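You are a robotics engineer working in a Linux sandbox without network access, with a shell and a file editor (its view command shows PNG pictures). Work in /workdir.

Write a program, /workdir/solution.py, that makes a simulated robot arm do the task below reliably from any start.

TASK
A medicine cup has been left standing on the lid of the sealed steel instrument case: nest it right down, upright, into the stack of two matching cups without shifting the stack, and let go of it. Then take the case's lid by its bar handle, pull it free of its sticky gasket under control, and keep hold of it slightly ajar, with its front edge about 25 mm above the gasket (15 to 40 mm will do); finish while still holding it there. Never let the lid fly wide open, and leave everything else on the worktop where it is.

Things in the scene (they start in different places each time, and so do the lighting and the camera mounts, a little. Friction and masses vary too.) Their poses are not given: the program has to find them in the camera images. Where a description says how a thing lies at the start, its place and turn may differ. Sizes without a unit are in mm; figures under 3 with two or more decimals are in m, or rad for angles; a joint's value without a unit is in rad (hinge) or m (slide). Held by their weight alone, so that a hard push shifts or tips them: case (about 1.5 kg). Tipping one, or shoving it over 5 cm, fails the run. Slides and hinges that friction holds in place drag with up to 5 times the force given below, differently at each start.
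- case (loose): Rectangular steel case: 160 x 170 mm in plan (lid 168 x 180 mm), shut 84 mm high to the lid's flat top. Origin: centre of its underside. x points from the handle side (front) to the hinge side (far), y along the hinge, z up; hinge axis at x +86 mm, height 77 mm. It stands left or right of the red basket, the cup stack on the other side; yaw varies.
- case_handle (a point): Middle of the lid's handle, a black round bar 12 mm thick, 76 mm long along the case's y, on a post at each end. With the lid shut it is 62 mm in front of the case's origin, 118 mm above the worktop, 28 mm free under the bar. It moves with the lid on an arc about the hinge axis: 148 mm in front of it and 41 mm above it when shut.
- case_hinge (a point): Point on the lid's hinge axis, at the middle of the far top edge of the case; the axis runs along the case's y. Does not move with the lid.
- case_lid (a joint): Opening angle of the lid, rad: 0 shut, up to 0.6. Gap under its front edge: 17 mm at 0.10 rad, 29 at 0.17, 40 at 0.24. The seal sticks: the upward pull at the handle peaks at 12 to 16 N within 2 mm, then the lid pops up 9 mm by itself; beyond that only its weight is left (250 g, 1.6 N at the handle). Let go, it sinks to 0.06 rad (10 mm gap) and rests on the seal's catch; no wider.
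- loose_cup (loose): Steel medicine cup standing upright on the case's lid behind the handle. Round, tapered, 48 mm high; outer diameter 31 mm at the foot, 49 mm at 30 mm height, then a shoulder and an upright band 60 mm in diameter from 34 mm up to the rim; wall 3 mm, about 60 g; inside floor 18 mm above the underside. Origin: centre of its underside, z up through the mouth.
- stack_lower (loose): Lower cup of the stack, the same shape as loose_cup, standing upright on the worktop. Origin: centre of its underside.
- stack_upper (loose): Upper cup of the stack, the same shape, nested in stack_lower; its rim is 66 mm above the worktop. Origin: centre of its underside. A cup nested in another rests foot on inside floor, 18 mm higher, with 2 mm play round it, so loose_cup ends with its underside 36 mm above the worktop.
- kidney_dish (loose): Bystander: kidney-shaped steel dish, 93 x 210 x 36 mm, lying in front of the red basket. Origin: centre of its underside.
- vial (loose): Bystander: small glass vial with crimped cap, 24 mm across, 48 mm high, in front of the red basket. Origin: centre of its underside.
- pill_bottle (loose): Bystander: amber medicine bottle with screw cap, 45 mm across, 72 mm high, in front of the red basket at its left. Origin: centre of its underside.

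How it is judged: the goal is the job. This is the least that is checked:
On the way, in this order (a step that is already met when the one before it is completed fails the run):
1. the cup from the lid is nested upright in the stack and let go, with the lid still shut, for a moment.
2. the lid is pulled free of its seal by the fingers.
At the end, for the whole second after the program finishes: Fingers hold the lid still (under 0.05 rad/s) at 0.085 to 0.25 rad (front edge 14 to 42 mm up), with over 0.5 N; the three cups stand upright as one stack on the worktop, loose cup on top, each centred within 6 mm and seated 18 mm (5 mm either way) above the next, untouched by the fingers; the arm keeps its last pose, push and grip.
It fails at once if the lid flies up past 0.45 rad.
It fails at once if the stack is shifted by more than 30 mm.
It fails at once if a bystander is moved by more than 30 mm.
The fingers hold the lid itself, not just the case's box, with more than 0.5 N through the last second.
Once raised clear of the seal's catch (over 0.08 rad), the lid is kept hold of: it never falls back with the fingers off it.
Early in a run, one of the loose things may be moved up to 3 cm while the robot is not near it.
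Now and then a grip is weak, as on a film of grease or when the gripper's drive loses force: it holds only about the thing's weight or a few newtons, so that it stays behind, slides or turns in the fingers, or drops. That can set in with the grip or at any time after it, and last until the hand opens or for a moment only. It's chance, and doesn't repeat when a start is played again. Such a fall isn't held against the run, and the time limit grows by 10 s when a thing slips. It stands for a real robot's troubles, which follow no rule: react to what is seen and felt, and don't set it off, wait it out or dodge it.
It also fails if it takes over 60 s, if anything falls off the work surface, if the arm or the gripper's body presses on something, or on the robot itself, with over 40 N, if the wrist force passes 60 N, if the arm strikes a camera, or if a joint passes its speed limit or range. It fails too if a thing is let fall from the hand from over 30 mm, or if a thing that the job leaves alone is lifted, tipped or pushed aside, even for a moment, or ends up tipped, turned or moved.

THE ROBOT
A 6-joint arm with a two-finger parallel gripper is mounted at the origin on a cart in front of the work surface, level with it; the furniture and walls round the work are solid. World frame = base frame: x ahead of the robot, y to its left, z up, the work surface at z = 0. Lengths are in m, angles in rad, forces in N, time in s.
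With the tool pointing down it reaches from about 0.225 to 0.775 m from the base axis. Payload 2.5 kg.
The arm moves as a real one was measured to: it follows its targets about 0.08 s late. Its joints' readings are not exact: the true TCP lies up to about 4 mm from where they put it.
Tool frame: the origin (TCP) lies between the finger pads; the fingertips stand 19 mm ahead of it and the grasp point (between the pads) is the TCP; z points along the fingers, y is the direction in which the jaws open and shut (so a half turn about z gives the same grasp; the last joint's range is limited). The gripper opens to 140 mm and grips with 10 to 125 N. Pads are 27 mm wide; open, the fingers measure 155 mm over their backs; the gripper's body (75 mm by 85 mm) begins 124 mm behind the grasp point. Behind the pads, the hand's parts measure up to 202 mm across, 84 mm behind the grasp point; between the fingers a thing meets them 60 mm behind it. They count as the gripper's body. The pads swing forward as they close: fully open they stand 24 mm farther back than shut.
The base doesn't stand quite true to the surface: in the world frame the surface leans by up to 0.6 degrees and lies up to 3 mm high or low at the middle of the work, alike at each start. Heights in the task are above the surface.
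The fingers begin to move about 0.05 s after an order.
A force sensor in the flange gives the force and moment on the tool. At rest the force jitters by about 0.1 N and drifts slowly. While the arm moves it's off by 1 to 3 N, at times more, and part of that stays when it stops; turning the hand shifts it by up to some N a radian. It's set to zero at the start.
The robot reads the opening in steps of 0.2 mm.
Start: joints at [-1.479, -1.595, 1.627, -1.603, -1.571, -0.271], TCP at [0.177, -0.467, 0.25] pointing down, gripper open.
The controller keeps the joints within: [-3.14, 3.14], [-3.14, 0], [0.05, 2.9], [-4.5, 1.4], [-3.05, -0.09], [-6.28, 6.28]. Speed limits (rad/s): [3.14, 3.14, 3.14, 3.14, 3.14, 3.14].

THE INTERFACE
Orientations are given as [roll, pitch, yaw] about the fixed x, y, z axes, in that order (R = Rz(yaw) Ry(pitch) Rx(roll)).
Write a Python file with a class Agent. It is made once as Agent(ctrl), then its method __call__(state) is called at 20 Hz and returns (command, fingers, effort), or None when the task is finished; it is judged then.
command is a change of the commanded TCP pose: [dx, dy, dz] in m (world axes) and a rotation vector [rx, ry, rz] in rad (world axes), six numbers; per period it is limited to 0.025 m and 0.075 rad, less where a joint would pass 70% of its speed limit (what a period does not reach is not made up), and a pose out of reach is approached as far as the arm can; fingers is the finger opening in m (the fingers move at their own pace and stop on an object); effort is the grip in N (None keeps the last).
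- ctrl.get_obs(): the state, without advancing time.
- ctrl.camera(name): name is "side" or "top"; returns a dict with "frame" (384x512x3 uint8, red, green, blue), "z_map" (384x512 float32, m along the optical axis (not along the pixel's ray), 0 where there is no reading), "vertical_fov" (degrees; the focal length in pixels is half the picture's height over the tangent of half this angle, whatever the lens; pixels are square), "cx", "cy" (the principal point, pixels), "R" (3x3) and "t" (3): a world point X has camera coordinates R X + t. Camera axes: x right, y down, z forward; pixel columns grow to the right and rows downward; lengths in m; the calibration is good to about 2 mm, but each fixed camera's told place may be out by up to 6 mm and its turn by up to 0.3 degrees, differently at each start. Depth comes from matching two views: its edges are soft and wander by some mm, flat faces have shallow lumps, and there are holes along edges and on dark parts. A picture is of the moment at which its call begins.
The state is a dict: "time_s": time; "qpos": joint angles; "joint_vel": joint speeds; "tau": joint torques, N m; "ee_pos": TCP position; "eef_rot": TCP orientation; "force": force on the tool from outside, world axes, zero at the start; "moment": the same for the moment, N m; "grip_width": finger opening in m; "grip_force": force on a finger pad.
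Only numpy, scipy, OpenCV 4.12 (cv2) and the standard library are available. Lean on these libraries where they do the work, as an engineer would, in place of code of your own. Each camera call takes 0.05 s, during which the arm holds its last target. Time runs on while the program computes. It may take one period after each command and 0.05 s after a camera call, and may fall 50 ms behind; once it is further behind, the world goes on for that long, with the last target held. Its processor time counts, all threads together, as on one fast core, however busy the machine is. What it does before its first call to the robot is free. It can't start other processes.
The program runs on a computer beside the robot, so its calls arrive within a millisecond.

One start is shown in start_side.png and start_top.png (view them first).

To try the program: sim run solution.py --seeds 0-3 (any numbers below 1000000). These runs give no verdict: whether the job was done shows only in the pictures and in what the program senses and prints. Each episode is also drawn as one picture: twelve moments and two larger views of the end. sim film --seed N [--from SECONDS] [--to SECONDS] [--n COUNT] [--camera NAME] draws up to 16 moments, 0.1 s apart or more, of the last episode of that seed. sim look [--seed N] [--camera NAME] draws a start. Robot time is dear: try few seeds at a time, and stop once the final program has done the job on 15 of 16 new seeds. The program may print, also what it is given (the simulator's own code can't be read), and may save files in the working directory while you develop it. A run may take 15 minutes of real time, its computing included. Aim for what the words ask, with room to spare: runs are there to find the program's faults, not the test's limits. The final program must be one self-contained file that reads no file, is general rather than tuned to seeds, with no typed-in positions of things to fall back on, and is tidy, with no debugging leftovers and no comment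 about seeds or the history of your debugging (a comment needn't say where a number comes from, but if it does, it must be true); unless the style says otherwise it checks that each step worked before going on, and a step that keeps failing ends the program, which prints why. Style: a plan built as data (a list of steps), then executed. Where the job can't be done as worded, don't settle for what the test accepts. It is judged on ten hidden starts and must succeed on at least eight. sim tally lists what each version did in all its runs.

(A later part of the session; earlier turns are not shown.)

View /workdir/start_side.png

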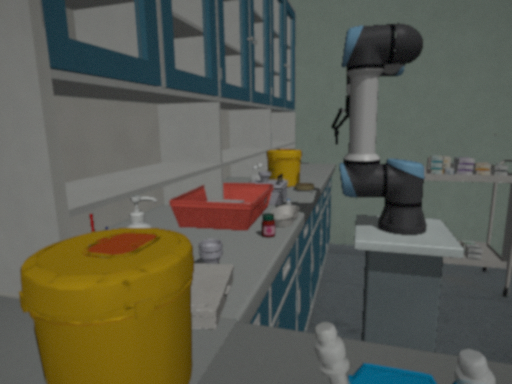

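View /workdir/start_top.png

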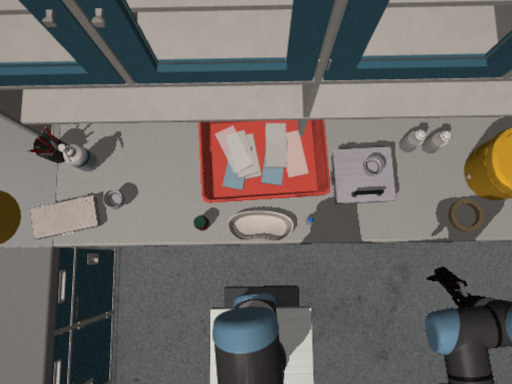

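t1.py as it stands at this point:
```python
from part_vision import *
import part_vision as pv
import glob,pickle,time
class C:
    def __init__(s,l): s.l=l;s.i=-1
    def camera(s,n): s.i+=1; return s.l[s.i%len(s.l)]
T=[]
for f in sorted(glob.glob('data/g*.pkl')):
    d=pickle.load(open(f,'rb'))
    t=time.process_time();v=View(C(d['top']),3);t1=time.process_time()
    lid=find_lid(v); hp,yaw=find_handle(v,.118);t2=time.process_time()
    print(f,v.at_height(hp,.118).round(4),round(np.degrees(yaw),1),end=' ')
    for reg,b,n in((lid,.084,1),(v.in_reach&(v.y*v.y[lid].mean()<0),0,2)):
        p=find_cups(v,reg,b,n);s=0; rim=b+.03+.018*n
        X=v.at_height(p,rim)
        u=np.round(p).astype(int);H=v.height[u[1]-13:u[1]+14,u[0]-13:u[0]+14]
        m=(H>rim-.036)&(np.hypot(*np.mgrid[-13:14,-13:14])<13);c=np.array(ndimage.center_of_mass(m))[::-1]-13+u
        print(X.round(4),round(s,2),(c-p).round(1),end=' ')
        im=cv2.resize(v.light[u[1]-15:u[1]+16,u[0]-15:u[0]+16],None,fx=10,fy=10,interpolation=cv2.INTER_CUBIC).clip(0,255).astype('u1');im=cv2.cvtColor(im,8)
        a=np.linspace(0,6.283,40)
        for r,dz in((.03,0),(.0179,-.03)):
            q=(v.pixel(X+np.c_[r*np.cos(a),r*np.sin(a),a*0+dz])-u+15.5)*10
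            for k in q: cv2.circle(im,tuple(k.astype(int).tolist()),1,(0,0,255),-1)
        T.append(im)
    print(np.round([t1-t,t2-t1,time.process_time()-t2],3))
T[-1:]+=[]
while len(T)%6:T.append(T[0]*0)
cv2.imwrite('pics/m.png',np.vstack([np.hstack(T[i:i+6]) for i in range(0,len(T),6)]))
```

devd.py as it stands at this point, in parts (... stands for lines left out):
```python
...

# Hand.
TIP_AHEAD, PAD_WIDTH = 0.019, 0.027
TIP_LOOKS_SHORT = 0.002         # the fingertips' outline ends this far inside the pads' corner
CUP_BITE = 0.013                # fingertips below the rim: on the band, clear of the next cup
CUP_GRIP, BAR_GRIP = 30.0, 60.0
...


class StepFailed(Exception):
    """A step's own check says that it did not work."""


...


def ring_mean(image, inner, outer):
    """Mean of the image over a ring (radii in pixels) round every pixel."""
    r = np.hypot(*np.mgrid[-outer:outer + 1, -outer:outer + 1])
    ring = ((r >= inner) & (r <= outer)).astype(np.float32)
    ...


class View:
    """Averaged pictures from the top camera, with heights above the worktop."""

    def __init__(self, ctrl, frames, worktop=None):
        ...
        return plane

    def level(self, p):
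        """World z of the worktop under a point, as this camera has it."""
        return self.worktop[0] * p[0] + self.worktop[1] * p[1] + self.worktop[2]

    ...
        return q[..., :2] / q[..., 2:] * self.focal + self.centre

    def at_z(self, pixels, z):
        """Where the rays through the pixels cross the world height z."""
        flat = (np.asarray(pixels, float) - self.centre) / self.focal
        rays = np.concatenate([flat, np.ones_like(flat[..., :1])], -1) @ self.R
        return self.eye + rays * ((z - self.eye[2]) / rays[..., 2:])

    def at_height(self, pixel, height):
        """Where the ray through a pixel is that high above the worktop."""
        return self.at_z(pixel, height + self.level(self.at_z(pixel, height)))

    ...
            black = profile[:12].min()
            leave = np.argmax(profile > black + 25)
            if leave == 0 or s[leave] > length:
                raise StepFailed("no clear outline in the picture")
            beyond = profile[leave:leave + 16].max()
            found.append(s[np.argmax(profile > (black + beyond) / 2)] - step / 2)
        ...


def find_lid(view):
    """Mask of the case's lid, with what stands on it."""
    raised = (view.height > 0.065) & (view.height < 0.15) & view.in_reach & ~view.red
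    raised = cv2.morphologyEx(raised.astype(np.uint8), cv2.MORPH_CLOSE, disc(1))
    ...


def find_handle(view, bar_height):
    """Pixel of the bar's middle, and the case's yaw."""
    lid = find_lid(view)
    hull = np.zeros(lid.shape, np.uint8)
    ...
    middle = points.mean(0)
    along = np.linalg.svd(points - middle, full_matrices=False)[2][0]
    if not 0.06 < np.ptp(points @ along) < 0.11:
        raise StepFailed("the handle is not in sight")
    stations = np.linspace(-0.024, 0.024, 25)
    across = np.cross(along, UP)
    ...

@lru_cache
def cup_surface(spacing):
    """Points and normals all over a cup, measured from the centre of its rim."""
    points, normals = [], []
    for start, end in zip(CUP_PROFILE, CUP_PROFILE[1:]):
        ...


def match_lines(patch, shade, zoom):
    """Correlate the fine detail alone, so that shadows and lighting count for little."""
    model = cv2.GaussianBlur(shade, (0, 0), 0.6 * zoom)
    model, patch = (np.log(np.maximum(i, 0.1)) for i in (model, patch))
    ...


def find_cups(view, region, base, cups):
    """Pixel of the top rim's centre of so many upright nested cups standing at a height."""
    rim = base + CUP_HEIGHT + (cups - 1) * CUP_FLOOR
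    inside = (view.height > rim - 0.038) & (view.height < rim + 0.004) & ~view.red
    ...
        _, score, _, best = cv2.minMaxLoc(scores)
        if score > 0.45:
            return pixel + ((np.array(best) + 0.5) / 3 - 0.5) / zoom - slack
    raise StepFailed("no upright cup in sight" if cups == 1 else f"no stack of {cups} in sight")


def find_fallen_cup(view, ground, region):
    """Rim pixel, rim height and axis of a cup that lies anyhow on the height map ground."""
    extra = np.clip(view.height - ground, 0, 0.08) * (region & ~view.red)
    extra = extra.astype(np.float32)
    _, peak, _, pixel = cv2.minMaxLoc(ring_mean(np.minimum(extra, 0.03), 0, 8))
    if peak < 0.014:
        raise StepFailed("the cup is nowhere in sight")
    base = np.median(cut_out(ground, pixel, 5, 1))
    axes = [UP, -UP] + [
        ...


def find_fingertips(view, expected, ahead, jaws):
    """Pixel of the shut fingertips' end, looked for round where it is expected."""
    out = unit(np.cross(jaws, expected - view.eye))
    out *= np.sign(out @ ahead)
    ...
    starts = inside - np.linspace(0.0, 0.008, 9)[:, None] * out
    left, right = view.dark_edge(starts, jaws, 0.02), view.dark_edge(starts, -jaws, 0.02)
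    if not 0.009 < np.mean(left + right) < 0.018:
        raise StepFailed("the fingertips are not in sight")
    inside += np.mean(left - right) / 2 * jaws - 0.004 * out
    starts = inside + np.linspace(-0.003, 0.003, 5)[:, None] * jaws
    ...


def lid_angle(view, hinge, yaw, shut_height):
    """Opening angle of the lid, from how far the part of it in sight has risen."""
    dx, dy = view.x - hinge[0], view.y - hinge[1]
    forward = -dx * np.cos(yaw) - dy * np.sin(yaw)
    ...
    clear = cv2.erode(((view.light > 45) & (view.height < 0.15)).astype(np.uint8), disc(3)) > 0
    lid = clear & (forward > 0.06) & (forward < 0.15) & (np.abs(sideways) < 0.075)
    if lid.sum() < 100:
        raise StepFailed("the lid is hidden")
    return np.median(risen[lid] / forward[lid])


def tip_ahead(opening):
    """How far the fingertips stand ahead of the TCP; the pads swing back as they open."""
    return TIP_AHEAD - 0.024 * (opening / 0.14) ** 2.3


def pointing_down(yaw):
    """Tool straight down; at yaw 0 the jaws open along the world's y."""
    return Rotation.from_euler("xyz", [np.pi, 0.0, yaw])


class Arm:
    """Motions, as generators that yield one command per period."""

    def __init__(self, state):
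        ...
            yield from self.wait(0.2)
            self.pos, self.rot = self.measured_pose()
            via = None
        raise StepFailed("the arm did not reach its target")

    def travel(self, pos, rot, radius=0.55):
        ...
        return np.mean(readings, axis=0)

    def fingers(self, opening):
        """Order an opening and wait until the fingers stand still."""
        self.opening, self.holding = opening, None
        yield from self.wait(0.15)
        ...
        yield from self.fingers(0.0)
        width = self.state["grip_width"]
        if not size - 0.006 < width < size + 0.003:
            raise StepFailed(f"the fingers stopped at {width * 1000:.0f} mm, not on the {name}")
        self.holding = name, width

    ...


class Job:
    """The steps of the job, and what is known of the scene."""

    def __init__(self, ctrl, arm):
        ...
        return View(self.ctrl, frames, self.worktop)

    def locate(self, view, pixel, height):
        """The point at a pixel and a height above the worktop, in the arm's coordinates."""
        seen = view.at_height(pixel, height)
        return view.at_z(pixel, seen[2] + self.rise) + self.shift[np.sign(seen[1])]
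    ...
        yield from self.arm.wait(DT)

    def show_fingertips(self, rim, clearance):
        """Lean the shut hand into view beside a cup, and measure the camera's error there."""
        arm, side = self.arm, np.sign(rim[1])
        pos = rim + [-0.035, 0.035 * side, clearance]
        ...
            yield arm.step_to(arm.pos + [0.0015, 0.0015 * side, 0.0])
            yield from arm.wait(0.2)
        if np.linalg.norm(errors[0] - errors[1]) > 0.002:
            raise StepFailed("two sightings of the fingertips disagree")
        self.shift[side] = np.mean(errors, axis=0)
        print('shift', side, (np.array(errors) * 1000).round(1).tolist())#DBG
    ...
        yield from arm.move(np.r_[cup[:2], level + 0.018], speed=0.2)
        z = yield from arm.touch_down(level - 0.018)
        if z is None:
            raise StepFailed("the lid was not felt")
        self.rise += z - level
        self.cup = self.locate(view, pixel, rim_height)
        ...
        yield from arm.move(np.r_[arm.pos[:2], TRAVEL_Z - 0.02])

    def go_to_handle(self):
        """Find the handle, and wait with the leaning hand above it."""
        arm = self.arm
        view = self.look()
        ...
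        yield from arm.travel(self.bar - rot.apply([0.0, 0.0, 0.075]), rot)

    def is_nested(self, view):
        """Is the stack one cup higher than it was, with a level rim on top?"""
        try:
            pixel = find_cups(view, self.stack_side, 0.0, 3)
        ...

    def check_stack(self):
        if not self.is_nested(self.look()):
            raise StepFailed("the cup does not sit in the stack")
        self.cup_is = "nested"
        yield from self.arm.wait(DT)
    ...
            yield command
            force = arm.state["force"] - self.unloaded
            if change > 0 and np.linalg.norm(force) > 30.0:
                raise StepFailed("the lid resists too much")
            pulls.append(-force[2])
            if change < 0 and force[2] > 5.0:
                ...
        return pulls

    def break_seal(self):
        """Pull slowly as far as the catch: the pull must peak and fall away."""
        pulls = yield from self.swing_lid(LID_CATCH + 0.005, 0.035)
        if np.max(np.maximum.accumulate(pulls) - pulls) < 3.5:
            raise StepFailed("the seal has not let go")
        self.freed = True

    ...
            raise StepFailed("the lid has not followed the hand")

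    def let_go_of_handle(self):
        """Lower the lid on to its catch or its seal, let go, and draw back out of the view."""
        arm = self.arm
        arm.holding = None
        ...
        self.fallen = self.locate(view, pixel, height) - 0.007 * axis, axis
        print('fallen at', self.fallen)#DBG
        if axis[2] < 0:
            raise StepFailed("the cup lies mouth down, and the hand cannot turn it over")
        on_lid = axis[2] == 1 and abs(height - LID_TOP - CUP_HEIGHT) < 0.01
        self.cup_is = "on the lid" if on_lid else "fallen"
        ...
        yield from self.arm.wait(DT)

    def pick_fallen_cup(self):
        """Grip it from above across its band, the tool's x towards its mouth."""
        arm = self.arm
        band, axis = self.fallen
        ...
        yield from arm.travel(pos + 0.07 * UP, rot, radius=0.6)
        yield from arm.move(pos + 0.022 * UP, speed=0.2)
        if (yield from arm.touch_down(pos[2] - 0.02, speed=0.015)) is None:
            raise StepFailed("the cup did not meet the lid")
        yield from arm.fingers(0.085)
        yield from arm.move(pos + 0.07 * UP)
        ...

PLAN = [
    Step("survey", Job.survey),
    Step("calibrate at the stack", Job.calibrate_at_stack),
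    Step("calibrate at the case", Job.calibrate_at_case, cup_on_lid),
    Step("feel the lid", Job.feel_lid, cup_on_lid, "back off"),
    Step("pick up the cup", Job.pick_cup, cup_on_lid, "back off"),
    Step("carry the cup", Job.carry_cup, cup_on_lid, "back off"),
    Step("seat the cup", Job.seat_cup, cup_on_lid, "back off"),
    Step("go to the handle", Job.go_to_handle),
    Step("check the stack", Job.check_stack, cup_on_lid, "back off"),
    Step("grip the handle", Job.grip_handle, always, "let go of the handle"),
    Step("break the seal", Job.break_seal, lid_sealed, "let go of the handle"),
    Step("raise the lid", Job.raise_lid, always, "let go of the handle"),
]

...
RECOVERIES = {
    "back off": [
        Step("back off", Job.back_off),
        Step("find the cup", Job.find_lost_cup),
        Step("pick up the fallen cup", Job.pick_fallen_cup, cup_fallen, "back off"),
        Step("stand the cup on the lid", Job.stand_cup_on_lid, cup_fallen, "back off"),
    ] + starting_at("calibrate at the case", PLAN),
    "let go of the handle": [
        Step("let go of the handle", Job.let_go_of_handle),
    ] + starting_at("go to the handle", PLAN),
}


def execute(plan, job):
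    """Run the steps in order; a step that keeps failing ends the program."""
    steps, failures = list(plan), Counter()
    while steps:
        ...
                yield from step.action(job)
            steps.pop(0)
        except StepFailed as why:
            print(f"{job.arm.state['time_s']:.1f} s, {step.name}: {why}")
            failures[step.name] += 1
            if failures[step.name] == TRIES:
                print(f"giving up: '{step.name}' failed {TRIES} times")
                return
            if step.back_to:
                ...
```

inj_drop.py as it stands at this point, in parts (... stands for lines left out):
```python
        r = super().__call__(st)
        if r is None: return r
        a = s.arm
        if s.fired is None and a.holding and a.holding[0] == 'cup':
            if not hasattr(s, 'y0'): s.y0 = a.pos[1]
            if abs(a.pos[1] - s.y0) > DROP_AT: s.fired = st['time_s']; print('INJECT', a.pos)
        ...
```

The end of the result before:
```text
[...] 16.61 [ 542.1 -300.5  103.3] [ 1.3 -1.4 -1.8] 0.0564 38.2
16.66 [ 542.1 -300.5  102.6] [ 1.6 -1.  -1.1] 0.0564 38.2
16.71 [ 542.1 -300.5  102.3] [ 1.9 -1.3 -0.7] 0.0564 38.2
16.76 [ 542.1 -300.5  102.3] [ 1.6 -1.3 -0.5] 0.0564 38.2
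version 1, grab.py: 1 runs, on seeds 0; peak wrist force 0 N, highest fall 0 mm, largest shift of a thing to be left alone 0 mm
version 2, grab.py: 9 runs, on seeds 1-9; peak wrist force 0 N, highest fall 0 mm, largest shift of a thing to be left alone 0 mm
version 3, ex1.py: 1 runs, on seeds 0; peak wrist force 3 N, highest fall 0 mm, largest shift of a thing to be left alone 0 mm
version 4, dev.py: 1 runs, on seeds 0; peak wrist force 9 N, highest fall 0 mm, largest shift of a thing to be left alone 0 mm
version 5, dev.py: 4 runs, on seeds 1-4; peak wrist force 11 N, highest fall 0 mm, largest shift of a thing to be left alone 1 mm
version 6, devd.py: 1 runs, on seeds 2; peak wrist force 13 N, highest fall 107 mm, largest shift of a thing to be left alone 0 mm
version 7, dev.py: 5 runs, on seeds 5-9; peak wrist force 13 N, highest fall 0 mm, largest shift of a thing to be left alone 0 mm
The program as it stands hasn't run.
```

```bash
cd /workdir; cat > solution.py <<'E'
"""Nest the medicine cup in the stack, then pull the case's lid ajar and hold it there.

Everything is found in the top camera. That camera is out by more than the cups' play, so
the hand first shows it the fingertips beside each cup, and feels the lid for its height.
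PLAN and RECOVERIES, at the end of the file, list the steps.
"""
from collections import Counter, namedtuple
from functools import lru_cache

import cv2
import numpy as np
from scipy import ndimage
from scipy.spatial.transform import Rotation

DT = 0.05
UP = np.array([0.0, 0.0, 1.0])

# Cups. The profile is (radius, height), up the outside and down the inside.
CUP_HEIGHT, CUP_WIDTH, CUP_FLOOR = 0.048, 0.060, 0.018
CUP_PROFILE = 0.001 * np.array([(0, 0), (15.5, 0), (24.5, 30), (30, 34), (30, 48),
                                (27, 48), (27, 34), (21.5, 30), (17.9, 18), (0, 18)])
CUP_BAND = 0.007                # from the rim to the middle of the band
CUP_LYING = 0.40                # slope of the axis when a cup lies on foot and band
STACK_RIM = CUP_HEIGHT + CUP_FLOOR

# Case.
LID_TOP, BAR_HEIGHT, BAR_WIDTH = 0.084, 0.118, 0.012
BAR_TO_HINGE = np.array([0.148, 0.0, -0.041])
LID_LENGTH = 0.170              # from the hinge to the front edge
LID_CATCH = 0.06                # the angle at which the freed lid rests
LID_GOAL = 0.025 / LID_LENGTH

# Hand.
TIP_AHEAD, PAD_WIDTH = 0.019, 0.027
TIP_LOOKS_SHORT = 0.003         # the fingertips' outline ends this far inside the pads' corner
CUP_BITE = 0.013                # fingertips below the rim: on the band, clear of the next cup
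FALLEN_BITE = 0.011             # fingertips beyond the middle of a fallen cup's band
CUP_GRIP, BAR_GRIP = 30.0, 60.0
BAR_LEAN = 0.55                 # leaves the lid in the camera's sight and a pad under the bar
BAR_OPENING = 0.032
TRAVEL_Z = 0.20


class StepFailed(Exception):
    """A step's own check says that it did not work."""


def unit(v):
    return v / np.linalg.norm(v)


# ---------------------------------------------------------------------------------- seeing

def disc(radius):
    return cv2.getStructuringElement(cv2.MORPH_ELLIPSE, (2 * radius + 1,) * 2)


def ring_mean(image, inner, outer):
    """Mean of the image over a ring (radii in pixels) round every pixel."""
    r = np.hypot(*np.mgrid[-outer:outer + 1, -outer:outer + 1])
    ring = ((r >= inner) & (r <= outer)).astype(np.float32)
    return cv2.filter2D(image.astype(np.float32), -1, ring / ring.sum())


def largest_blob(mask, what):
    count, labels, stats, _ = cv2.connectedComponentsWithStats(mask.astype(np.uint8))
    if count < 2:
        raise StepFailed(f"the {what} is not in sight")
    return labels == 1 + np.argmax(stats[1:, cv2.CC_STAT_AREA])


def cut_out(image, pixel, half, zoom):
    patch = cv2.getRectSubPix(image, (2 * half + 1,) * 2, np.asarray(pixel, float).tolist())
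    return cv2.resize(patch, None, fx=zoom, fy=zoom, interpolation=cv2.INTER_CUBIC)


class View:
    """Averaged pictures from the top camera, with heights above the worktop."""

    def __init__(self, ctrl, frames, worktop=None):
        shots = [ctrl.camera("top") for _ in range(frames)]
        first = shots[0]
        self.R, self.t = first["R"], first["t"]
        self.eye = -self.R.T @ self.t
        self.centre = np.array([first["cx"], first["cy"]])
        rows, cols = first["z_map"].shape
        self.focal = rows / 2 / np.tan(np.radians(first["vertical_fov"]) / 2)

        rgb = sum(s["frame"].astype(np.float32) for s in shots) / frames
        self.light = np.maximum(np.maximum(rgb[..., 0], rgb[..., 1]), rgb[..., 2])
        self.red = rgb[..., 0] > 1.5 * rgb[..., 1] + 10

        total = sum(s["z_map"] for s in shots)
        count = sum((s["z_map"] > 0).astype(np.float32) for s in shots)
        around = cv2.blur(total, (5, 5)) / np.maximum(cv2.blur(count, (5, 5)), 1e-3)
        depth = np.where(count > 0, total / np.maximum(count, 1), around)
        u = (np.arange(cols) - first["cx"]) / self.focal
        v = (np.arange(rows)[:, None] - first["cy"]) / self.focal
        self.x, self.y, z = (
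            depth * (u * self.R[0, i] + v * self.R[1, i] + self.R[2, i]) + self.eye[i]
            for i in range(3))
        self.in_reach = (self.x > 0.25) & (self.x ** 2 + self.y ** 2 < 0.8 ** 2)
        self.worktop = self.fit_worktop(z) if worktop is None else worktop
        self.height = (z - self.level([self.x, self.y])).astype(np.float32)

    def fit_worktop(self, z):
        flat = (np.abs(z) < 0.025) & (self.x > 0.3) & (np.hypot(self.x, self.y) < 0.85)
        x, y, z = self.x[flat][::5], self.y[flat][::5], z[flat][::5]
        basis = np.c_[x, y, np.ones_like(x)]
        keep = np.abs(z - np.median(z)) < 0.01
        for _ in range(4):
            plane = np.linalg.lstsq(basis[keep], z[keep], rcond=None)[0]
            keep = np.abs(z - basis @ plane) < 0.005
        return plane

    def level(self, p):
        """World z of the worktop under a point, as this camera has it."""
        return self.worktop[0] * p[0] + self.worktop[1] * p[1] + self.worktop[2]

    def pixel(self, points):
        q = points @ self.R.T + self.t
        return q[..., :2] / q[..., 2:] * self.focal + self.centre

    def at_z(self, pixels, z):
        """Where the rays through the pixels cross the world height z."""
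        flat = (np.asarray(pixels, float) - self.centre) / self.focal
        rays = np.concatenate([flat, np.ones_like(flat[..., :1])], -1) @ self.R
        return self.eye + rays * ((z - self.eye[2]) / rays[..., 2:])

    def at_height(self, pixel, height):
        """Where the ray through a pixel is that high above the worktop."""
        return self.at_z(pixel, height + self.level(self.at_z(pixel, height)))

    def plan(self, origin, yaw):
        """Every pixel's place in plan, in a frame at the origin turned by yaw."""
        dx, dy = self.x - origin[0], self.y - origin[1]
        return dx * np.cos(yaw) + dy * np.sin(yaw), dy * np.cos(yaw) - dx * np.sin(yaw)

    def light_at(self, points):
        uv = self.pixel(points)
        return ndimage.map_coordinates(self.light, [uv[..., 1], uv[..., 0]], order=1)

    def dark_edge(self, starts, direction, length):
        """How far a black thing reaches in one direction from each of some points on it."""
        step = 0.00025
        s = np.arange(0, length + 0.005, step)
        found = []
        for profile in self.light_at(starts[:, None] + s[:, None] * direction):
            black = profile[:12].min()
            leave = np.argmax(profile > black + 25)
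            if leave > 0 and s[leave] < length:
                beyond = profile[leave:leave + 16].max()
                found.append(s[np.argmax(profile > (black + beyond) / 2)] - step / 2)
        if len(found) < len(starts) / 2:
            raise StepFailed("no clear outline in the picture")
        return np.mean(found)


def find_lid(view):
    """Mask of the case's lid, with what stands on it."""
    raised = (view.height > 0.065) & (view.height < 0.15) & view.in_reach & ~view.red
    raised = cv2.morphologyEx(raised.astype(np.uint8), cv2.MORPH_CLOSE, disc(1))
    raised = cv2.morphologyEx(raised, cv2.MORPH_OPEN, np.ones((31, 31), np.uint8))
    return largest_blob(raised, "case")


def find_handle(view, bar_height):
    """Pixel of the bar's middle, and the case's yaw."""
    lid = find_lid(view)
    hull = np.zeros(lid.shape, np.uint8)
    cv2.fillConvexPoly(hull, cv2.convexHull(cv2.findNonZero(lid.astype(np.uint8))), 1)
    on_lid = (cv2.dilate(hull, disc(3)) > 0) & (view.height > 0.075)
    black = np.sort(view.light[on_lid])[40]
    rows, cols = np.nonzero(largest_blob(on_lid & (view.light < black + 18), "handle"))
    z = view.at_height([cols.mean(), rows.mean()], bar_height)[2]
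    points = view.at_z(np.c_[cols, rows], z)
    middle = points.mean(0)
    along = np.linalg.svd(points - middle, full_matrices=False)[2][0]
    if not 0.06 < np.ptp(points @ along) < 0.11:
        raise StepFailed("the handle is not in sight")
    across = np.cross(along, UP)
    ends = []
    for sign in (-1, 1):
        starts = middle + sign * np.linspace(0.002, 0.026, 13)[:, None] * along
        off = view.dark_edge(starts, across, 0.015) - view.dark_edge(starts, -across, 0.015)
        ends.append(starts.mean(0) + off / 2 * across)
    back = np.cross(along + unit(ends[1] - ends[0]), UP)
    back *= np.sign(back[:2] @ ([view.x[lid].mean(), view.y[lid].mean()] - middle[:2]))
    return view.pixel(np.mean(ends, axis=0)), np.arctan2(back[1], back[0])


def lid_angle(view, hinge, yaw, shut_height):
    """Opening angle of the lid, from how far the part of it in sight has risen."""
    back, sideways = view.plan(hinge, yaw)
    clear = cv2.erode((view.height < 0.15).astype(np.uint8), disc(3)) > 0
    lid = clear & (back < -0.06) & (back > -0.135) & (np.abs(sideways) < 0.075)
    if lid.sum() < 100:
        raise StepFailed("the lid is hidden")
    return np.median((view.height[lid] - shut_height) / -back[lid])


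@lru_cache
def cup_surface(spacing):
    """Points and normals all over a cup, measured from the centre of its rim."""
    points, normals = [], []
    for start, end in zip(CUP_PROFILE, CUP_PROFILE[1:]):
        dr, dh = unit(end - start)
        for r, h in np.linspace(start, end, int(np.linalg.norm(end - start) / spacing) + 2):
            turn = np.linspace(0, 2 * np.pi, int(2 * np.pi * r / spacing) + 2)
            out = np.c_[np.cos(turn), np.sin(turn), 0 * turn]
            points.append(r * out + (h - CUP_HEIGHT) * UP)
            normals.append(dh * out - dr * UP)
    return np.vstack(points), np.vstack(normals)


def draw_cups(view, rim, axis, cups, half, zoom):
    """Nested cups in a patch round their top rim's centre: shading, heights, the rim's height."""
    points, normals = cup_surface(0.0018 / zoom)
    turn = Rotation.align_vectors(axis, UP)[0].as_matrix()
    points, normals = points @ turn.T, normals @ turn.T
    lowest = points[:, 2].min() - (cups - 1) * CUP_FLOOR * axis[2]
    facing = normals @ (view.eye - rim) > 0
    shading = np.tile(0.45 + 0.55 * np.maximum(normals[facing, 2], 0), cups)
    points = np.vstack([points[facing] - i * CUP_FLOOR * axis for i in range(cups)])
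    size = (2 * half + 1) * zoom
    cells = (view.pixel(rim + points) - view.pixel(rim) + half + 0.5) * zoom
    order = np.argsort(points[:, 2])
    order = order[((cells[order] >= 0) & (cells[order] < size)).all(axis=1)]
    cols, rows = cells[order].astype(int).T
    shade, height = np.ones((size, size), np.float32), np.zeros((size, size), np.float32)
    shade[rows, cols], height[rows, cols] = shading[order], points[order, 2] - lowest
    return shade, height, -lowest


def match_lines(patch, shade, zoom):
    """Correlate the fine detail alone, so that shadows and lighting count for little."""
    model = cv2.GaussianBlur(shade, (0, 0), 0.6 * zoom)
    model, patch = (np.log(np.maximum(i, 0.1)) for i in (model, patch))
    model, patch = (i - cv2.GaussianBlur(i, (0, 0), zoom) for i in (model, patch))
    return cv2.matchTemplate(np.tanh(patch / 0.08), model, cv2.TM_CCOEFF_NORMED)


def find_cups(view, region, base, cups):
    """Pixel of the top rim's centre of so many upright nested cups standing at a height."""
    rim = base + CUP_HEIGHT + (cups - 1) * CUP_FLOOR
    inside = (view.height > rim - 0.038) & (view.height < rim + 0.004) & ~view.red
    outside = view.height < rim - 0.036
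    fit = ring_mean(inside, 0, 8) * (0.5 + ring_mean(outside, 12, 14)) * region
    half, slack, zoom = 12, 4, 4
    for _ in range(3):
        _, peak, _, pixel = cv2.minMaxLoc(fit)
        if peak < 0.8:
            break
        cv2.circle(fit, pixel, 10, 0, -1)
        shade = draw_cups(view, view.at_height(pixel, rim), UP, cups, half, zoom)[0]
        scores = match_lines(cut_out(view.light, pixel, half + slack, zoom), shade, zoom)
        scores = cv2.resize(scores, None, fx=3, fy=3, interpolation=cv2.INTER_CUBIC)
        _, score, _, best = cv2.minMaxLoc(scores)
        if score > 0.45:
            return pixel + ((np.array(best) + 0.5) / 3 - 0.5) / zoom - slack
    raise StepFailed("no upright cup in sight" if cups == 1 else f"no stack of {cups} in sight")


def top_height(view, pixel):
    """Mean height over the middle of the cup at a pixel."""
    return ring_mean(view.height, 0, 6)[round(pixel[1]), round(pixel[0])]


def find_fallen_cup(view, ground):
    """Rim pixel, rim height and axis of a cup that lies anyhow on the height map ground."""
    region = view.in_reach & (view.height < 0.16) & ~view.red
    extra = (np.clip(view.height - ground, 0, 0.08) * region).astype(np.float32)
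    _, peak, _, pixel = cv2.minMaxLoc(ring_mean(np.minimum(extra, 0.03), 0, 8))
    if peak < 0.009:
        raise StepFailed("the cup is nowhere in sight")
    base = min(np.median(cut_out(ground, pixel, 5, 1)), top_height(view, pixel) - 0.025)
    axes = [UP, -UP]
    for slope, count in ((CUP_LYING, 24), (1.0, 8)):
        for a in (np.arange(count) + 0.5) * 2 * np.pi / count:
            axes.append(np.r_[np.cos(slope) * np.array([np.cos(a), np.sin(a)]), np.sin(slope)])
    half, slack, zoom = 19, 11, 2
    place = view.at_height(pixel, base + CUP_WIDTH / 2)
    light, extra = (cut_out(i, pixel, half + slack, zoom) for i in (view.light, extra))
    poses = []
    for axis in axes:
        shade, height, rim = draw_cups(view, place, axis, 1, half, zoom)
        height = cv2.GaussianBlur(height, (0, 0), 1.8 * zoom)
        scores = match_lines(light, shade, zoom)
        scores += 2 * cv2.matchTemplate(extra, height, cv2.TM_CCOEFF_NORMED)
        _, score, _, best = cv2.minMaxLoc(scores)
        poses.append((score, pixel + np.array(best) / zoom - slack, base + rim, axis))
    return max(poses, key=lambda pose: pose[0])[1:]


def clearest_yaw(view, rim, preferred):
    """The hand's yaw, the preferred one if it will do, with least in the way beside a rim."""
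    tall = view.height > rim[2] - view.level(rim) - 0.005

    def in_the_way(yaw):
        across, along = np.abs(view.plan(rim, yaw))
        return np.sum(tall & (across < 0.022) & (along > 0.036) & (along < 0.06))

    return min(preferred + np.array([0.0, 0.4, -0.4, 0.8, -0.8]), key=in_the_way)


def find_fingertips(view, expected, ahead, jaws):
    """Pixel of the shut fingertips' end, looked for round where it is expected."""
    out = unit(np.cross(jaws, expected - view.eye))
    out *= np.sign(out @ ahead)
    along, across = np.mgrid[-25:26, -25:26] * 0.001
    grid = expected + along[..., None] * out + across[..., None] * jaws
    light = view.light_at(grid)
    labels, _ = ndimage.label(light < light.min() + 18)
    hand = labels == 1 + np.argmax(np.bincount(labels[0], minlength=2)[1:])
    inside = grid[hand & (along > along[hand].max() - 0.008)].mean(0)
    starts = inside - np.linspace(0.0, 0.008, 9)[:, None] * out
    left, right = view.dark_edge(starts, jaws, 0.02), view.dark_edge(starts, -jaws, 0.02)
    if not 0.009 < left + right < 0.018:
        raise StepFailed("the fingertips are not in sight")
    inside += (left - right) / 2 * jaws - 0.004 * out
    starts = inside + np.linspace(-0.003, 0.003, 5)[:, None] * jaws
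    return view.pixel(inside + (view.dark_edge(starts, out, 0.02) + TIP_LOOKS_SHORT) * out)


# ---------------------------------------------------------------------------------- moving

def tip_ahead(opening):
    """How far the fingertips stand ahead of the TCP; the pads swing back as they open."""
    return TIP_AHEAD - 0.024 * (opening / 0.14) ** 2.3


def pointing_down(yaw):
    """Tool straight down; at yaw 0 the jaws open along the world's y."""
    return Rotation.from_euler("xyz", [np.pi, 0.0, yaw])


Held = namedtuple("Held", "name width")


class Arm:
    """Motions, as generators that yield one command per period."""

    def __init__(self, state):
        self.state = state
        self.opening, self.effort = state["grip_width"], CUP_GRIP
        self.held = None
        self.pos, self.rot = self.measured_pose()

    def measured_pose(self):
        return np.array(self.state["ee_pos"]), Rotation.from_euler("xyz", self.state["eef_rot"])

    def step_to(self, pos, rot=None):
        """One period's command; fails when the thing held is leaving the fingers."""
        if self.held and abs(self.state["grip_width"] - self.held.width) > 0.005:
            raise StepFailed(f"the {self.held.name} slipped")
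        rot = self.rot if rot is None else rot
        command = np.r_[pos - self.pos, (rot * self.rot.inv()).as_rotvec()]
        self.pos, self.rot = np.array(pos), rot
        return command

    def wait(self, seconds):
        for _ in range(round(seconds / DT)):
            yield self.step_to(self.pos)

    def glide(self, pos, rot, speed, via):
        """Start and stop smoothly, along a line or along a parabola through via."""
        start, first = self.pos, self.rot
        bend = np.zeros(3) if via is None else via - (start + pos) / 2
        turn = (rot * first.inv()).as_rotvec()
        s = np.linspace(0, 1, 101)[:, None]
        path = start + s * (pos - start) + 4 * s * (1 - s) * bend
        run = np.r_[0, np.cumsum(np.linalg.norm(np.diff(path, axis=0), axis=1) + 1e-9)]
        cruise = max(run[-1] / speed, np.linalg.norm(turn) / 1.2, 0.1)
        ramp = np.hanning(round(np.clip(cruise, 0.3, 0.45) / DT) + 2)[1:-1]
        pace = np.convolve(np.ones(int(np.ceil(cruise / DT))), ramp)
        for done in np.cumsum(pace) / pace.sum():
            point = np.array([np.interp(done * run[-1], run, axis) for axis in path.T])
            yield self.step_to(point, Rotation.from_rotvec(done * turn) * first)

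    def move(self, pos, rot=None, speed=0.4, via=None):
        """Go to a pose and come to rest there, making up what the controller cut short."""
        rot = self.rot if rot is None else rot
        for _ in range(3):
            yield from self.glide(pos, rot, speed, via)
            yield from self.wait(0.2)
            now, turned = self.measured_pose()
            if np.linalg.norm(now - pos) < 0.0012 and (turned * rot.inv()).magnitude() < 0.01:
                return
            yield from self.wait(0.2)
            self.pos, self.rot = self.measured_pose()
            via = None
        raise StepFailed("the arm did not reach its target")

    def rise(self, z=TRAVEL_Z):
        if self.pos[2] < z - 0.005:
            yield from self.move(np.r_[self.pos[:2], z], speed=0.3)

    def travel(self, pos, rot):
        """Go to a pose over the things, keeping away from the base when crossing in front."""
        via = (self.pos + pos) / 2
        via[2] = max(via[2] + 0.01, TRAVEL_Z)
        if self.pos[1] * pos[1] < 0:
            via[:2] = 0.56 * unit(via[:2])
        yield from self.move(pos, rot, via=via)

    def mean_force(self):
        readings = []
        for _ in range(4):
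            yield self.step_to(self.pos)
            readings.append(self.state["force"])
        return np.mean(readings, axis=0)

    def fingers(self, opening):
        """Order an opening and wait until the fingers stand still."""
        self.opening, self.held = opening, None
        yield from self.wait(0.15)
        for _ in range(30):
            before = self.state["grip_width"]
            yield self.step_to(self.pos)
            if abs(self.state["grip_width"] - before) < 0.0003:
                return

    def grip(self, name, size, effort):
        """Shut the fingers on a thing, and from then on watch that it stays there."""
        self.effort = effort
        yield from self.fingers(0.0)
        width = self.state["grip_width"]
        if not size - 0.007 < width < size + 0.003:
            raise StepFailed(f"the fingers stopped at {width * 1000:.0f} mm, not on the {name}")
        self.held = Held(name, width)

    def touch_down(self, expected, margin):
        """Sink, slowly near the height expected, until something pushes back.

        Gives the TCP's height at the touch, or None if there is none down to margin below.
        """
        zero = yield from self.mean_force()
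        while self.pos[2] > expected - margin:
            speed = 0.012 if self.pos[2] < expected + 0.008 else 0.028
            yield self.step_to(self.pos - speed * DT * UP)
            if self.state["force"][2] - zero[2] > 3.0:
                z = self.state["ee_pos"][2]
                yield self.step_to(np.r_[self.pos[:2], z + 0.0003])
                yield from self.wait(0.15)
                return z
        return None


# ----------------------------------------------------------------------------------- steps

class Job:
    """The steps of the job, and what is known of the scene."""

    def __init__(self, ctrl, arm):
        self.ctrl, self.arm = ctrl, arm
        self.home = arm.pos, arm.rot
        self.worktop = None
        self.shift = {}                 # the camera's error in plan, on each side of the basket
        self.lift = 0.0                 # the camera's error in height
        self.sightings = Counter()
        self.cup_is = "on the lid"      # or "in hand", "lost", "fallen", "nested"
        self.cup_tilt = 0.0             # of the cup in the hand, from the tool's axis
        self.hinge_seen = None
        self.angle, self.freed = 0.0, False

    def look(self, frames=3):
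        return View(self.ctrl, frames, self.worktop)

    def locate(self, view, pixel, height):
        """The point at a pixel and a height above the worktop, in the arm's coordinates."""
        seen = view.at_height(pixel, height)
        return view.at_z(pixel, seen[2] + self.lift) + self.shift[np.sign(seen[1])]

    def survey(self):
        view = self.look()
        self.worktop, self.eye, self.ground = view.worktop, view.eye, view.height
        lid = find_lid(view)
        self.side = np.sign(view.y[lid].mean())
        self.shut_height = np.median(view.height[lid & (view.height < LID_TOP + 0.008)])
        self.yaw = find_handle(view, BAR_HEIGHT)[1]
        self.cup = view.at_height(find_cups(view, lid, LID_TOP, 1), LID_TOP + CUP_HEIGHT)
        self.stack_side = view.in_reach & (view.y * self.side < 0)
        pixel = find_cups(view, self.stack_side, 0.0, 2)
        self.stack, self.stack_top = view.at_height(pixel, STACK_RIM), top_height(view, pixel)
        yield from self.arm.wait(DT)

    def show_fingertips(self, rim, clearance):
        """Lean the shut hand into view beside a cup, and measure the camera's error there."""
        arm, side = self.arm, np.sign(rim[1])
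        # Each new try is against a different background.
        pos = rim + [-0.035 + 0.012 * (self.sightings[side] % 3), 0.04 * side, clearance]
        self.sightings[side] += 1
        # The camera lies in the fingers' mid-plane, so their outline is symmetric.
        ahead = unit(np.array([0.625, -0.16 * side, -0.765]))
        jaws = unit(np.cross(ahead, self.eye - pos))
        face = np.cross(jaws, ahead)
        arm.opening = 0.0
        yield from arm.travel(pos, Rotation.from_matrix(np.c_[face, jaws, ahead]))
        errors = []
        for _ in range(2):
            view = self.look(1)
            tip = arm.state["ee_pos"] + TIP_AHEAD * ahead + PAD_WIDTH / 2 * face
            errors.append(tip - view.at_z(find_fingertips(view, tip, ahead, jaws), tip[2]))
            yield arm.step_to(arm.pos + [0.0015, 0.0015 * side, 0.0])
            yield from arm.wait(0.2)
        if np.linalg.norm(errors[0] - errors[1]) > 0.002:
            raise StepFailed("two sightings of the fingertips disagree")
        self.shift[side] = np.mean(errors, axis=0)

    def calibrate_at_stack(self):
        yield from self.show_fingertips(self.stack, 0.085)

    def calibrate_at_case(self):
        yield from self.show_fingertips(self.cup, 0.055)

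    def feel_lid(self):
        """Find the cup afresh, and touch the lid on both sides of it to learn its height."""
        arm = self.arm
        view = self.look()
        pixel = find_cups(view, find_lid(view), LID_TOP, 1)
        rim = self.locate(view, pixel, LID_TOP + CUP_HEIGHT)
        arm.opening = 0.085
        yield from arm.move(rim + 0.045 * UP, pointing_down(self.yaw))
        expected = rim[2] - CUP_HEIGHT + tip_ahead(arm.opening)
        yield from arm.move(np.r_[rim[:2], expected + 0.022], speed=0.2)
        z = yield from arm.touch_down(expected + 0.006, 0.026)
        if z is None:
            raise StepFailed("the lid was not felt")
        self.lift += z - expected
        self.cup = self.locate(view, pixel, LID_TOP + CUP_HEIGHT)

    def pick_cup(self):
        arm = self.arm
        yield from arm.move(self.cup + (tip_ahead(CUP_WIDTH) - CUP_BITE) * UP, speed=0.2)
        yield from arm.grip("cup", CUP_WIDTH, CUP_GRIP)
        self.cup_tilt = 0.0
        yield from arm.rise()
        if arm.state["grip_force"] < CUP_GRIP / 2:
            raise StepFailed("the grip is too weak to carry the cup")

    def carry_cup(self):
        """Find the stack afresh, and take the cup over it."""
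        view = self.look()
        pixel = find_cups(view, self.stack_side, 0.0, 2)
        self.stack, self.stack_top = self.locate(view, pixel, STACK_RIM), top_height(view, pixel)
        self.ground = np.where(self.stack_side & (view.height < 0.15), view.height, self.ground)
        yaw = clearest_yaw(view, view.at_height(pixel, STACK_RIM), -self.side * np.pi / 2)
        yield from self.arm.travel(np.r_[self.stack[:2], TRAVEL_Z - 0.03], pointing_down(yaw))

    def seat_cup(self):
        """Lower the cup until it stands on the floor of the one below, and let go."""
        arm = self.arm
        seat = self.stack[2] + CUP_FLOOR + tip_ahead(CUP_WIDTH) - CUP_BITE
        yield from arm.move(np.r_[self.stack[:2], seat + 0.04], speed=0.2)
        z = yield from arm.touch_down(seat, 0.012)
        if z is None or z > seat + CUP_BITE + 0.003:
            raise StepFailed("the cup did not go into the stack")
        yield from arm.fingers(0.076)
        yield from arm.rise(TRAVEL_Z - 0.02)

    def is_nested(self, view):
        """Is the stack one cup higher than it was, with a level rim on top?"""
        try:
            pixel = find_cups(view, self.stack_side, 0.0, 3)
        except StepFailed:
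            return False
        if abs(top_height(view, pixel) - self.stack_top - CUP_FLOOR) > 0.006:
            return False
        off = np.hypot(*(self.locate(view, pixel, STACK_RIM + CUP_FLOOR) - self.stack)[:2])
        print(f"the cup is nested, {off * 1000:.1f} mm from where the stack's centre was")
        return True

    def check_stack(self):
        if not self.is_nested(self.look()):
            raise StepFailed("the cup does not sit in the stack")
        self.cup_is = "nested"
        yield from self.arm.wait(DT)

    def go_to_handle(self):
        """Find the handle, and wait with the leaning hand above it."""
        view = self.look()
        if self.hinge_seen is not None:
            seen = lid_angle(view, self.hinge_seen, self.yaw, self.shut_height)
            self.freed = seen > LID_CATCH / 2
        self.angle = LID_CATCH if self.freed else 0.0
        hinge_to_bar = Rotation.from_euler("y", self.angle).apply(-BAR_TO_HINGE)
        height = BAR_HEIGHT + BAR_TO_HINGE[2] + hinge_to_bar[2]
        pixel, self.yaw = find_handle(view, height)
        case = Rotation.from_euler("z", self.yaw)
        self.bar = self.locate(view, pixel, height)
        self.hinge, self.axis = self.bar - case.apply(hinge_to_bar), case.apply([0.0, 1.0, 0.0])
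        self.hinge_seen = view.at_height(pixel, height) - case.apply(hinge_to_bar)
        lean = Rotation.from_euler("y", self.angle - BAR_LEAN)
        rot = case * lean * pointing_down(-self.side * np.pi / 2)
        self.arm.opening = BAR_OPENING
        yield from self.arm.travel(self.bar - rot.apply(0.075 * UP), rot)

    def grip_handle(self):
        arm = self.arm
        yield from arm.move(self.bar - arm.rot.apply(0.001 * UP), speed=0.15)
        self.unloaded = yield from arm.mean_force()
        yield from arm.grip("handle", BAR_WIDTH, BAR_GRIP)

    def swing_lid(self, goal, rate):
        """Turn the hand about the hinge; gives the upward pull felt in each period."""
        arm, pulls = self.arm, []
        steps = max(1, round(abs(goal - self.angle) / rate / DT))
        change = (goal - self.angle) / steps
        turn = Rotation.from_rotvec(change * self.axis)
        for _ in range(steps):
            yield arm.step_to(self.hinge + turn.apply(arm.pos - self.hinge), turn * arm.rot)
            self.angle += change
            force = arm.state["force"] - self.unloaded
            pulls.append(-force[2])
            if change > 0 and np.linalg.norm(force) > 30.0:
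                raise StepFailed("the lid resists too much")
            if change < 0 and force[2] > 5.0:
                break
        return pulls

    def break_seal(self):
        """Pull slowly as far as the catch: the pull must peak and fall away."""
        pulls = yield from self.swing_lid(LID_CATCH + 0.005, 0.035)
        if np.max(np.maximum.accumulate(pulls) - pulls) < 3.5:
            raise StepFailed("the seal has not let go")
        self.freed = True

    def raise_lid(self):
        yield from self.swing_lid(LID_GOAL, 0.1)
        yield from self.arm.wait(0.3)
        self.angle = lid_angle(self.look(), self.hinge_seen, self.yaw, self.shut_height)
        yield from self.arm.wait(DT)
        gap = f"{self.angle * LID_LENGTH * 1000:.0f} mm"
        if abs(self.angle - LID_GOAL) > 0.035:
            raise StepFailed(f"the lid has not followed the hand, the gap is {gap}")
        if self.arm.state["grip_force"] < 5.0:
            raise StepFailed("the grip is too weak to keep the lid up")
        print(f"the lid is held {gap} ajar")

    def let_go_of_handle(self):
        """Lower the lid on to its catch or its seal, let go, and draw back out of the view."""
        arm = self.arm
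        arm.held = None
        rest = LID_CATCH if self.freed else 0.0
        if arm.state["grip_width"] > BAR_WIDTH / 3 and self.angle > rest:
            yield from self.swing_lid(rest, 0.08)
            yield from arm.wait(0.15)
        yield from arm.fingers(BAR_OPENING)
        yield from arm.move(arm.pos - arm.rot.apply(0.06 * UP), speed=0.2)
        yield from arm.move(arm.pos + Rotation.from_euler("z", self.yaw).apply([-0.05, 0.0, 0.03]))

    def stop(self):
        """Come to rest, and feel whether the cup is still between the fingers."""
        arm = self.arm
        held, arm.held = arm.held, None
        yield from arm.wait(0.3)
        arm.pos, arm.rot = arm.measured_pose()
        if held and arm.state["grip_width"] > CUP_WIDTH / 2:
            arm.held = Held("cup", arm.state["grip_width"])
        self.cup_is = "in hand" if arm.held else "lost"

    def clear_view(self):
        arm = self.arm
        yield from arm.fingers(min(arm.state["grip_width"] + 0.02, 0.1))
        yield from arm.rise()
        if arm.rot.apply([1.0, 0.0, 0.0])[0] < -0.3:
            yield from arm.move(arm.pos, pointing_down(0.0))
        yield from arm.travel(*self.home)

    def find_lost_cup(self):
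        yield from self.arm.wait(DT)
        view = self.look()
        if self.is_nested(view):
            self.cup_is = "nested"
            return
        ground = np.where(find_lid(view), np.minimum(view.height, self.shut_height), self.ground)
        pixel, height, axis = find_fallen_cup(view, ground)
        rim = self.locate(view, pixel, height)
        if axis[2] < 0:
            raise StepFailed("the cup lies mouth down, and the hand cannot turn it over")
        if np.sum((view.height > 0.17) & (np.hypot(*view.plan(rim, 0.0)) < 0.055)) > 20:
            raise StepFailed("the cup lies too close to the furniture")
        if axis[2] == 1 and abs(height - LID_TOP - CUP_HEIGHT) < 0.01:
            self.cup, self.cup_is = rim, "on the lid"
            return
        yaw = np.arctan2(axis[1], axis[0])
        if axis[2] == 1:
            yaw = clearest_yaw(view, view.at_height(pixel, height), np.pi / 2)
        self.fallen, self.cup_tilt = (rim - CUP_BAND * axis, yaw), np.arccos(axis[2])
        self.cup_is = "fallen"

    def pick_fallen_cup(self):
        """Grip it from above across its band, the tool's x towards its mouth."""
        arm = self.arm
        band, yaw = self.fallen
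        above = np.r_[band[:2], TRAVEL_Z]
        # By way of this turn, so that the last joint does not wind up.
        part_way = pointing_down(np.clip(yaw, -1.5, 1.5))
        arm.opening = 0.082
        yield from arm.travel(above, part_way)
        depth = band[2] + tip_ahead(CUP_WIDTH) - FALLEN_BITE
        if abs(yaw) > 1.5:
            yield from arm.move(above, pointing_down(yaw))
        yield from arm.move(np.r_[band[:2], max(depth + 0.045, 0.115)])
        yield from arm.touch_down(depth, 0.0)
        yield from arm.grip("cup", CUP_WIDTH, CUP_GRIP)
        yield from arm.rise()
        if abs(yaw) > 1.5:
            yield from arm.move(above, part_way)
        self.cup_is = "in hand"

    def stand_cup_on_lid(self):
        """Lean the hand until the cup is nearly upright, and set it down where it first stood."""
        arm = self.arm
        rot = Rotation.from_euler("y", -0.9 * self.cup_tilt) * pointing_down(0.0)
        pos = self.cup - CUP_BAND * UP - rot.apply((tip_ahead(CUP_WIDTH) - FALLEN_BITE) * UP)
        yield from arm.rise()
        yield from arm.travel(np.r_[pos[:2], TRAVEL_Z], rot)
        yield from arm.move(pos + 0.028 * UP, speed=0.2)
        if (yield from arm.touch_down(pos[2], 0.02)) is None:
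            raise StepFailed("the cup did not meet the lid")
        yield from arm.fingers(0.085)
        yield from arm.rise()
        self.cup_is = "on the lid"


# ------------------------------------------------------------------------------------ plan

def always(job):
    return True


def lid_sealed(job):
    return not job.freed


def cup_is(state):
    return lambda job: job.cup_is == state


# A step runs if `when` holds. If it fails, its recovery takes over, or else it is tried again.
Step = namedtuple("Step", "name action when recovery", defaults=(always, None))
TRIES = 3

START = [
    Step("survey", Job.survey),
    Step("calibrate at the stack", Job.calibrate_at_stack),
]
NEST_CUP = [
    Step("calibrate at the case", Job.calibrate_at_case, cup_is("on the lid")),
    Step("feel the lid", Job.feel_lid, cup_is("on the lid"), "cup"),
    Step("pick up the cup", Job.pick_cup, cup_is("on the lid"), "cup"),
    Step("carry the cup", Job.carry_cup, cup_is("on the lid"), "cup"),
    Step("seat the cup", Job.seat_cup, cup_is("on the lid"), "cup"),
]
OPEN_LID = [
    Step("go to the handle", Job.go_to_handle),
    Step("check the stack", Job.check_stack, cup_is("on the lid"), "cup"),
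    Step("grip the handle", Job.grip_handle, always, "lid"),
    Step("break the seal", Job.break_seal, lid_sealed, "lid"),
    Step("raise the lid", Job.raise_lid, always, "lid"),
]
PLAN = START + NEST_CUP + OPEN_LID

RECOVERIES = {
    "cup": [
        Step("stop", Job.stop),
        Step("clear the view", Job.clear_view, cup_is("lost")),
        Step("find the cup", Job.find_lost_cup, cup_is("lost")),
        Step("pick up the fallen cup", Job.pick_fallen_cup, cup_is("fallen"), "cup"),
        Step("stand the cup on the lid", Job.stand_cup_on_lid, cup_is("in hand"), "cup"),
    ] + NEST_CUP + OPEN_LID,
    "lid": [Step("let go of the handle", Job.let_go_of_handle)] + OPEN_LID,
}


def execute(plan, job):
    """Run the steps in order; a step that keeps failing ends the program."""
    steps, failures = list(plan), Counter()
    while steps:
        step = steps[0]
        try:
            if step.when(job):
                yield from step.action(job)
            steps.pop(0)
        except StepFailed as why:
            print(f"{job.arm.state['time_s']:.1f} s, {step.name}: {why}")
            failures[step.name] += 1
            if failures[step.name] == TRIES:
                print(f"giving up: '{step.name}' failed {TRIES} times")
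                return
            if step.recovery:
                steps = list(RECOVERIES[step.recovery])
    print("done")


class Agent:
    def __init__(self, ctrl):
        self.ctrl = ctrl
        self.arm = self.commands = None

    def __call__(self, state):
        if self.arm is None:
            self.arm = Arm(state)
            self.commands = execute(PLAN, Job(self.ctrl, self.arm))
        self.arm.state = state
        command = next(self.commands, None)
        return None if command is None else (command, self.arm.opening, self.arm.effort)
E
sed -i 's/part_vision/solution/' t1.py; python3 t1.py | cut -c1-130
sed -i "s/a.holding and a.holding\[0\]/a.held and a.held[0]/" inj_drop.py
cat > inj_tr.py <<'E'

_ffc = find_fallen_cup
def find_fallen_cup(v, g):
    r = _ffc(v, g); print('FALLEN', v.at_height(r[0], r[1]).round(3), round(float(r[1]), 3), r[2].round(2)); return r
E
mk(){ (cat solution.py dev_tail.py inj_tr.py; echo "DROP_AT=$1"; cat inj_drop.py) > devd.py; }; mk 0.12; sim run devd.py --seeds 10; mk 0.55;  sim run devd.py --seeds 11
```

```text
data/g00.pkl [0.5069 0.3408 0.1219] -19.5 [0.5773 0.3366 0.1353] 0 [-0.2 -0.3] [ 0.4875 -0.2964  0.0666] 0 [-1.   0.1] [0.015 0.01
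data/g01.pkl [ 0.3937 -0.3395  0.1152] 14.3 [ 0.4788 -0.3362  0.1288] 0 [-0.  -0.2] [0.5672 0.2477 0.0672] 0 [0.2 0.2] [0.025 0.01
data/g02.pkl [0.4073 0.3307 0.1219] -8.7 [0.4877 0.3193 0.1353] 0 [-0.3  0.3] [ 0.5989 -0.3352  0.0642] 0 [-0.8  0.5] [0.022 0.014
data/g03.pkl [ 0.4459 -0.3861  0.1242] 5.0 [ 0.5239 -0.3691  0.1375] 0 [-0.8  0.5] [0.528  0.2458 0.0719] 0 [ 0.3 -0.2] [0.021 0.0
data/g04.pkl [0.4455 0.3332 0.1092] -3.8 [0.531  0.3605 0.1225] 0 [-0.3 -0.6] [ 0.598  -0.3609  0.0519] 0 [-1.   0.8] [0.018 0.018
data/g05.pkl [ 0.4061 -0.3561  0.1128] -0.9 [ 0.4938 -0.3384  0.1262] 0 [-1.3 -0.2] [0.49   0.4332 0.0641] 0 [0.5 0.4] [0.023 0.01
data/g06.pkl [0.4041 0.2983 0.13  ] 5.4 [0.4877 0.3301 0.1437] 0 [ 0.8 -0.1] [ 0.5457 -0.3024  0.0765] 0 [-1.2  0.7] [0.019 0.018 
data/g07.pkl [ 0.4456 -0.3283  0.1271] -10.8 [ 0.5204 -0.3438  0.1409] 0 [-0.5 -1.1] [0.4459 0.2334 0.0783] 0 [0.3 0. ] [0.022 0.0
data/g08.pkl [0.3978 0.3188 0.1249] 13.2 [0.4625 0.3571 0.1386] 0 [ 0.6 -0.1] [ 0.4911 -0.3355  0.0687] 0 [-1.5 -0.5] [0.018 0.012
data/g09.pkl [ 0.4011 -0.3882  0.1253] 3.7 [ 0.4831 -0.3584  0.1389] 0 [-0.6 -0.2] [0.5704 0.3932 0.0756] 0 [1.  0.4] [0.023 0.012
seed 10: stopped at 22.36 s: the force at the wrist passed 60 N (22.36 s, 0.33 s of it while the program computed)
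  peaks (forces smoothed over 0.04 s; joint_speed as a share of its limit): {'wrist_N': 60.36, 'joint_speed': 0.54}
  printed:
    INJECT [0.53807872 0.23349641 0.20348073]
    13.6 s, carry the cup: the cup slipped
    FALLEN [0.567 0.252 0.039] 0.033 [0.56 0.73 0.39]
seed 10 drawn, picture: /workdir/pics/film_23_10.png
1 run
seed 11: ran (19.77 s, 0.92 s of it while the program computed)
  peaks (forces smoothed over 0.04 s; joint_speed as a share of its limit): {'wrist_N': 11.85, 'joint_speed': 0.58}
  printed:
    INJECT [ 0.50659948 -0.21782857  0.18525654]
    14.3 s, carry the cup: the cup slipped
    FALLEN [ 0.465 -0.308 -0.001] -0.002 [-0. -0. -1.]
    17.1 s, find the cup: the cup lies mouth down, and the hand cannot turn it over
    FALLEN [ 0.465 -0.309 -0.001] -0.002 [-0. -0. -1.]
    17.6 s, find the cup: the cup lies mouth down, and the hand cannot turn it over
    FALLEN [ 0.465 -0.309 -0.001] -0.002 [-0. -0. -1.]
    18.1 s, find the cup: the cup lies mouth down, and the hand cannot turn it over
    giving up: 'find the cup' failed 3 times
    /workdir/data/r_0.5315.pkl
seed 11 drawn, picture: /workdir/pics/film_24_11.png
1 run
```

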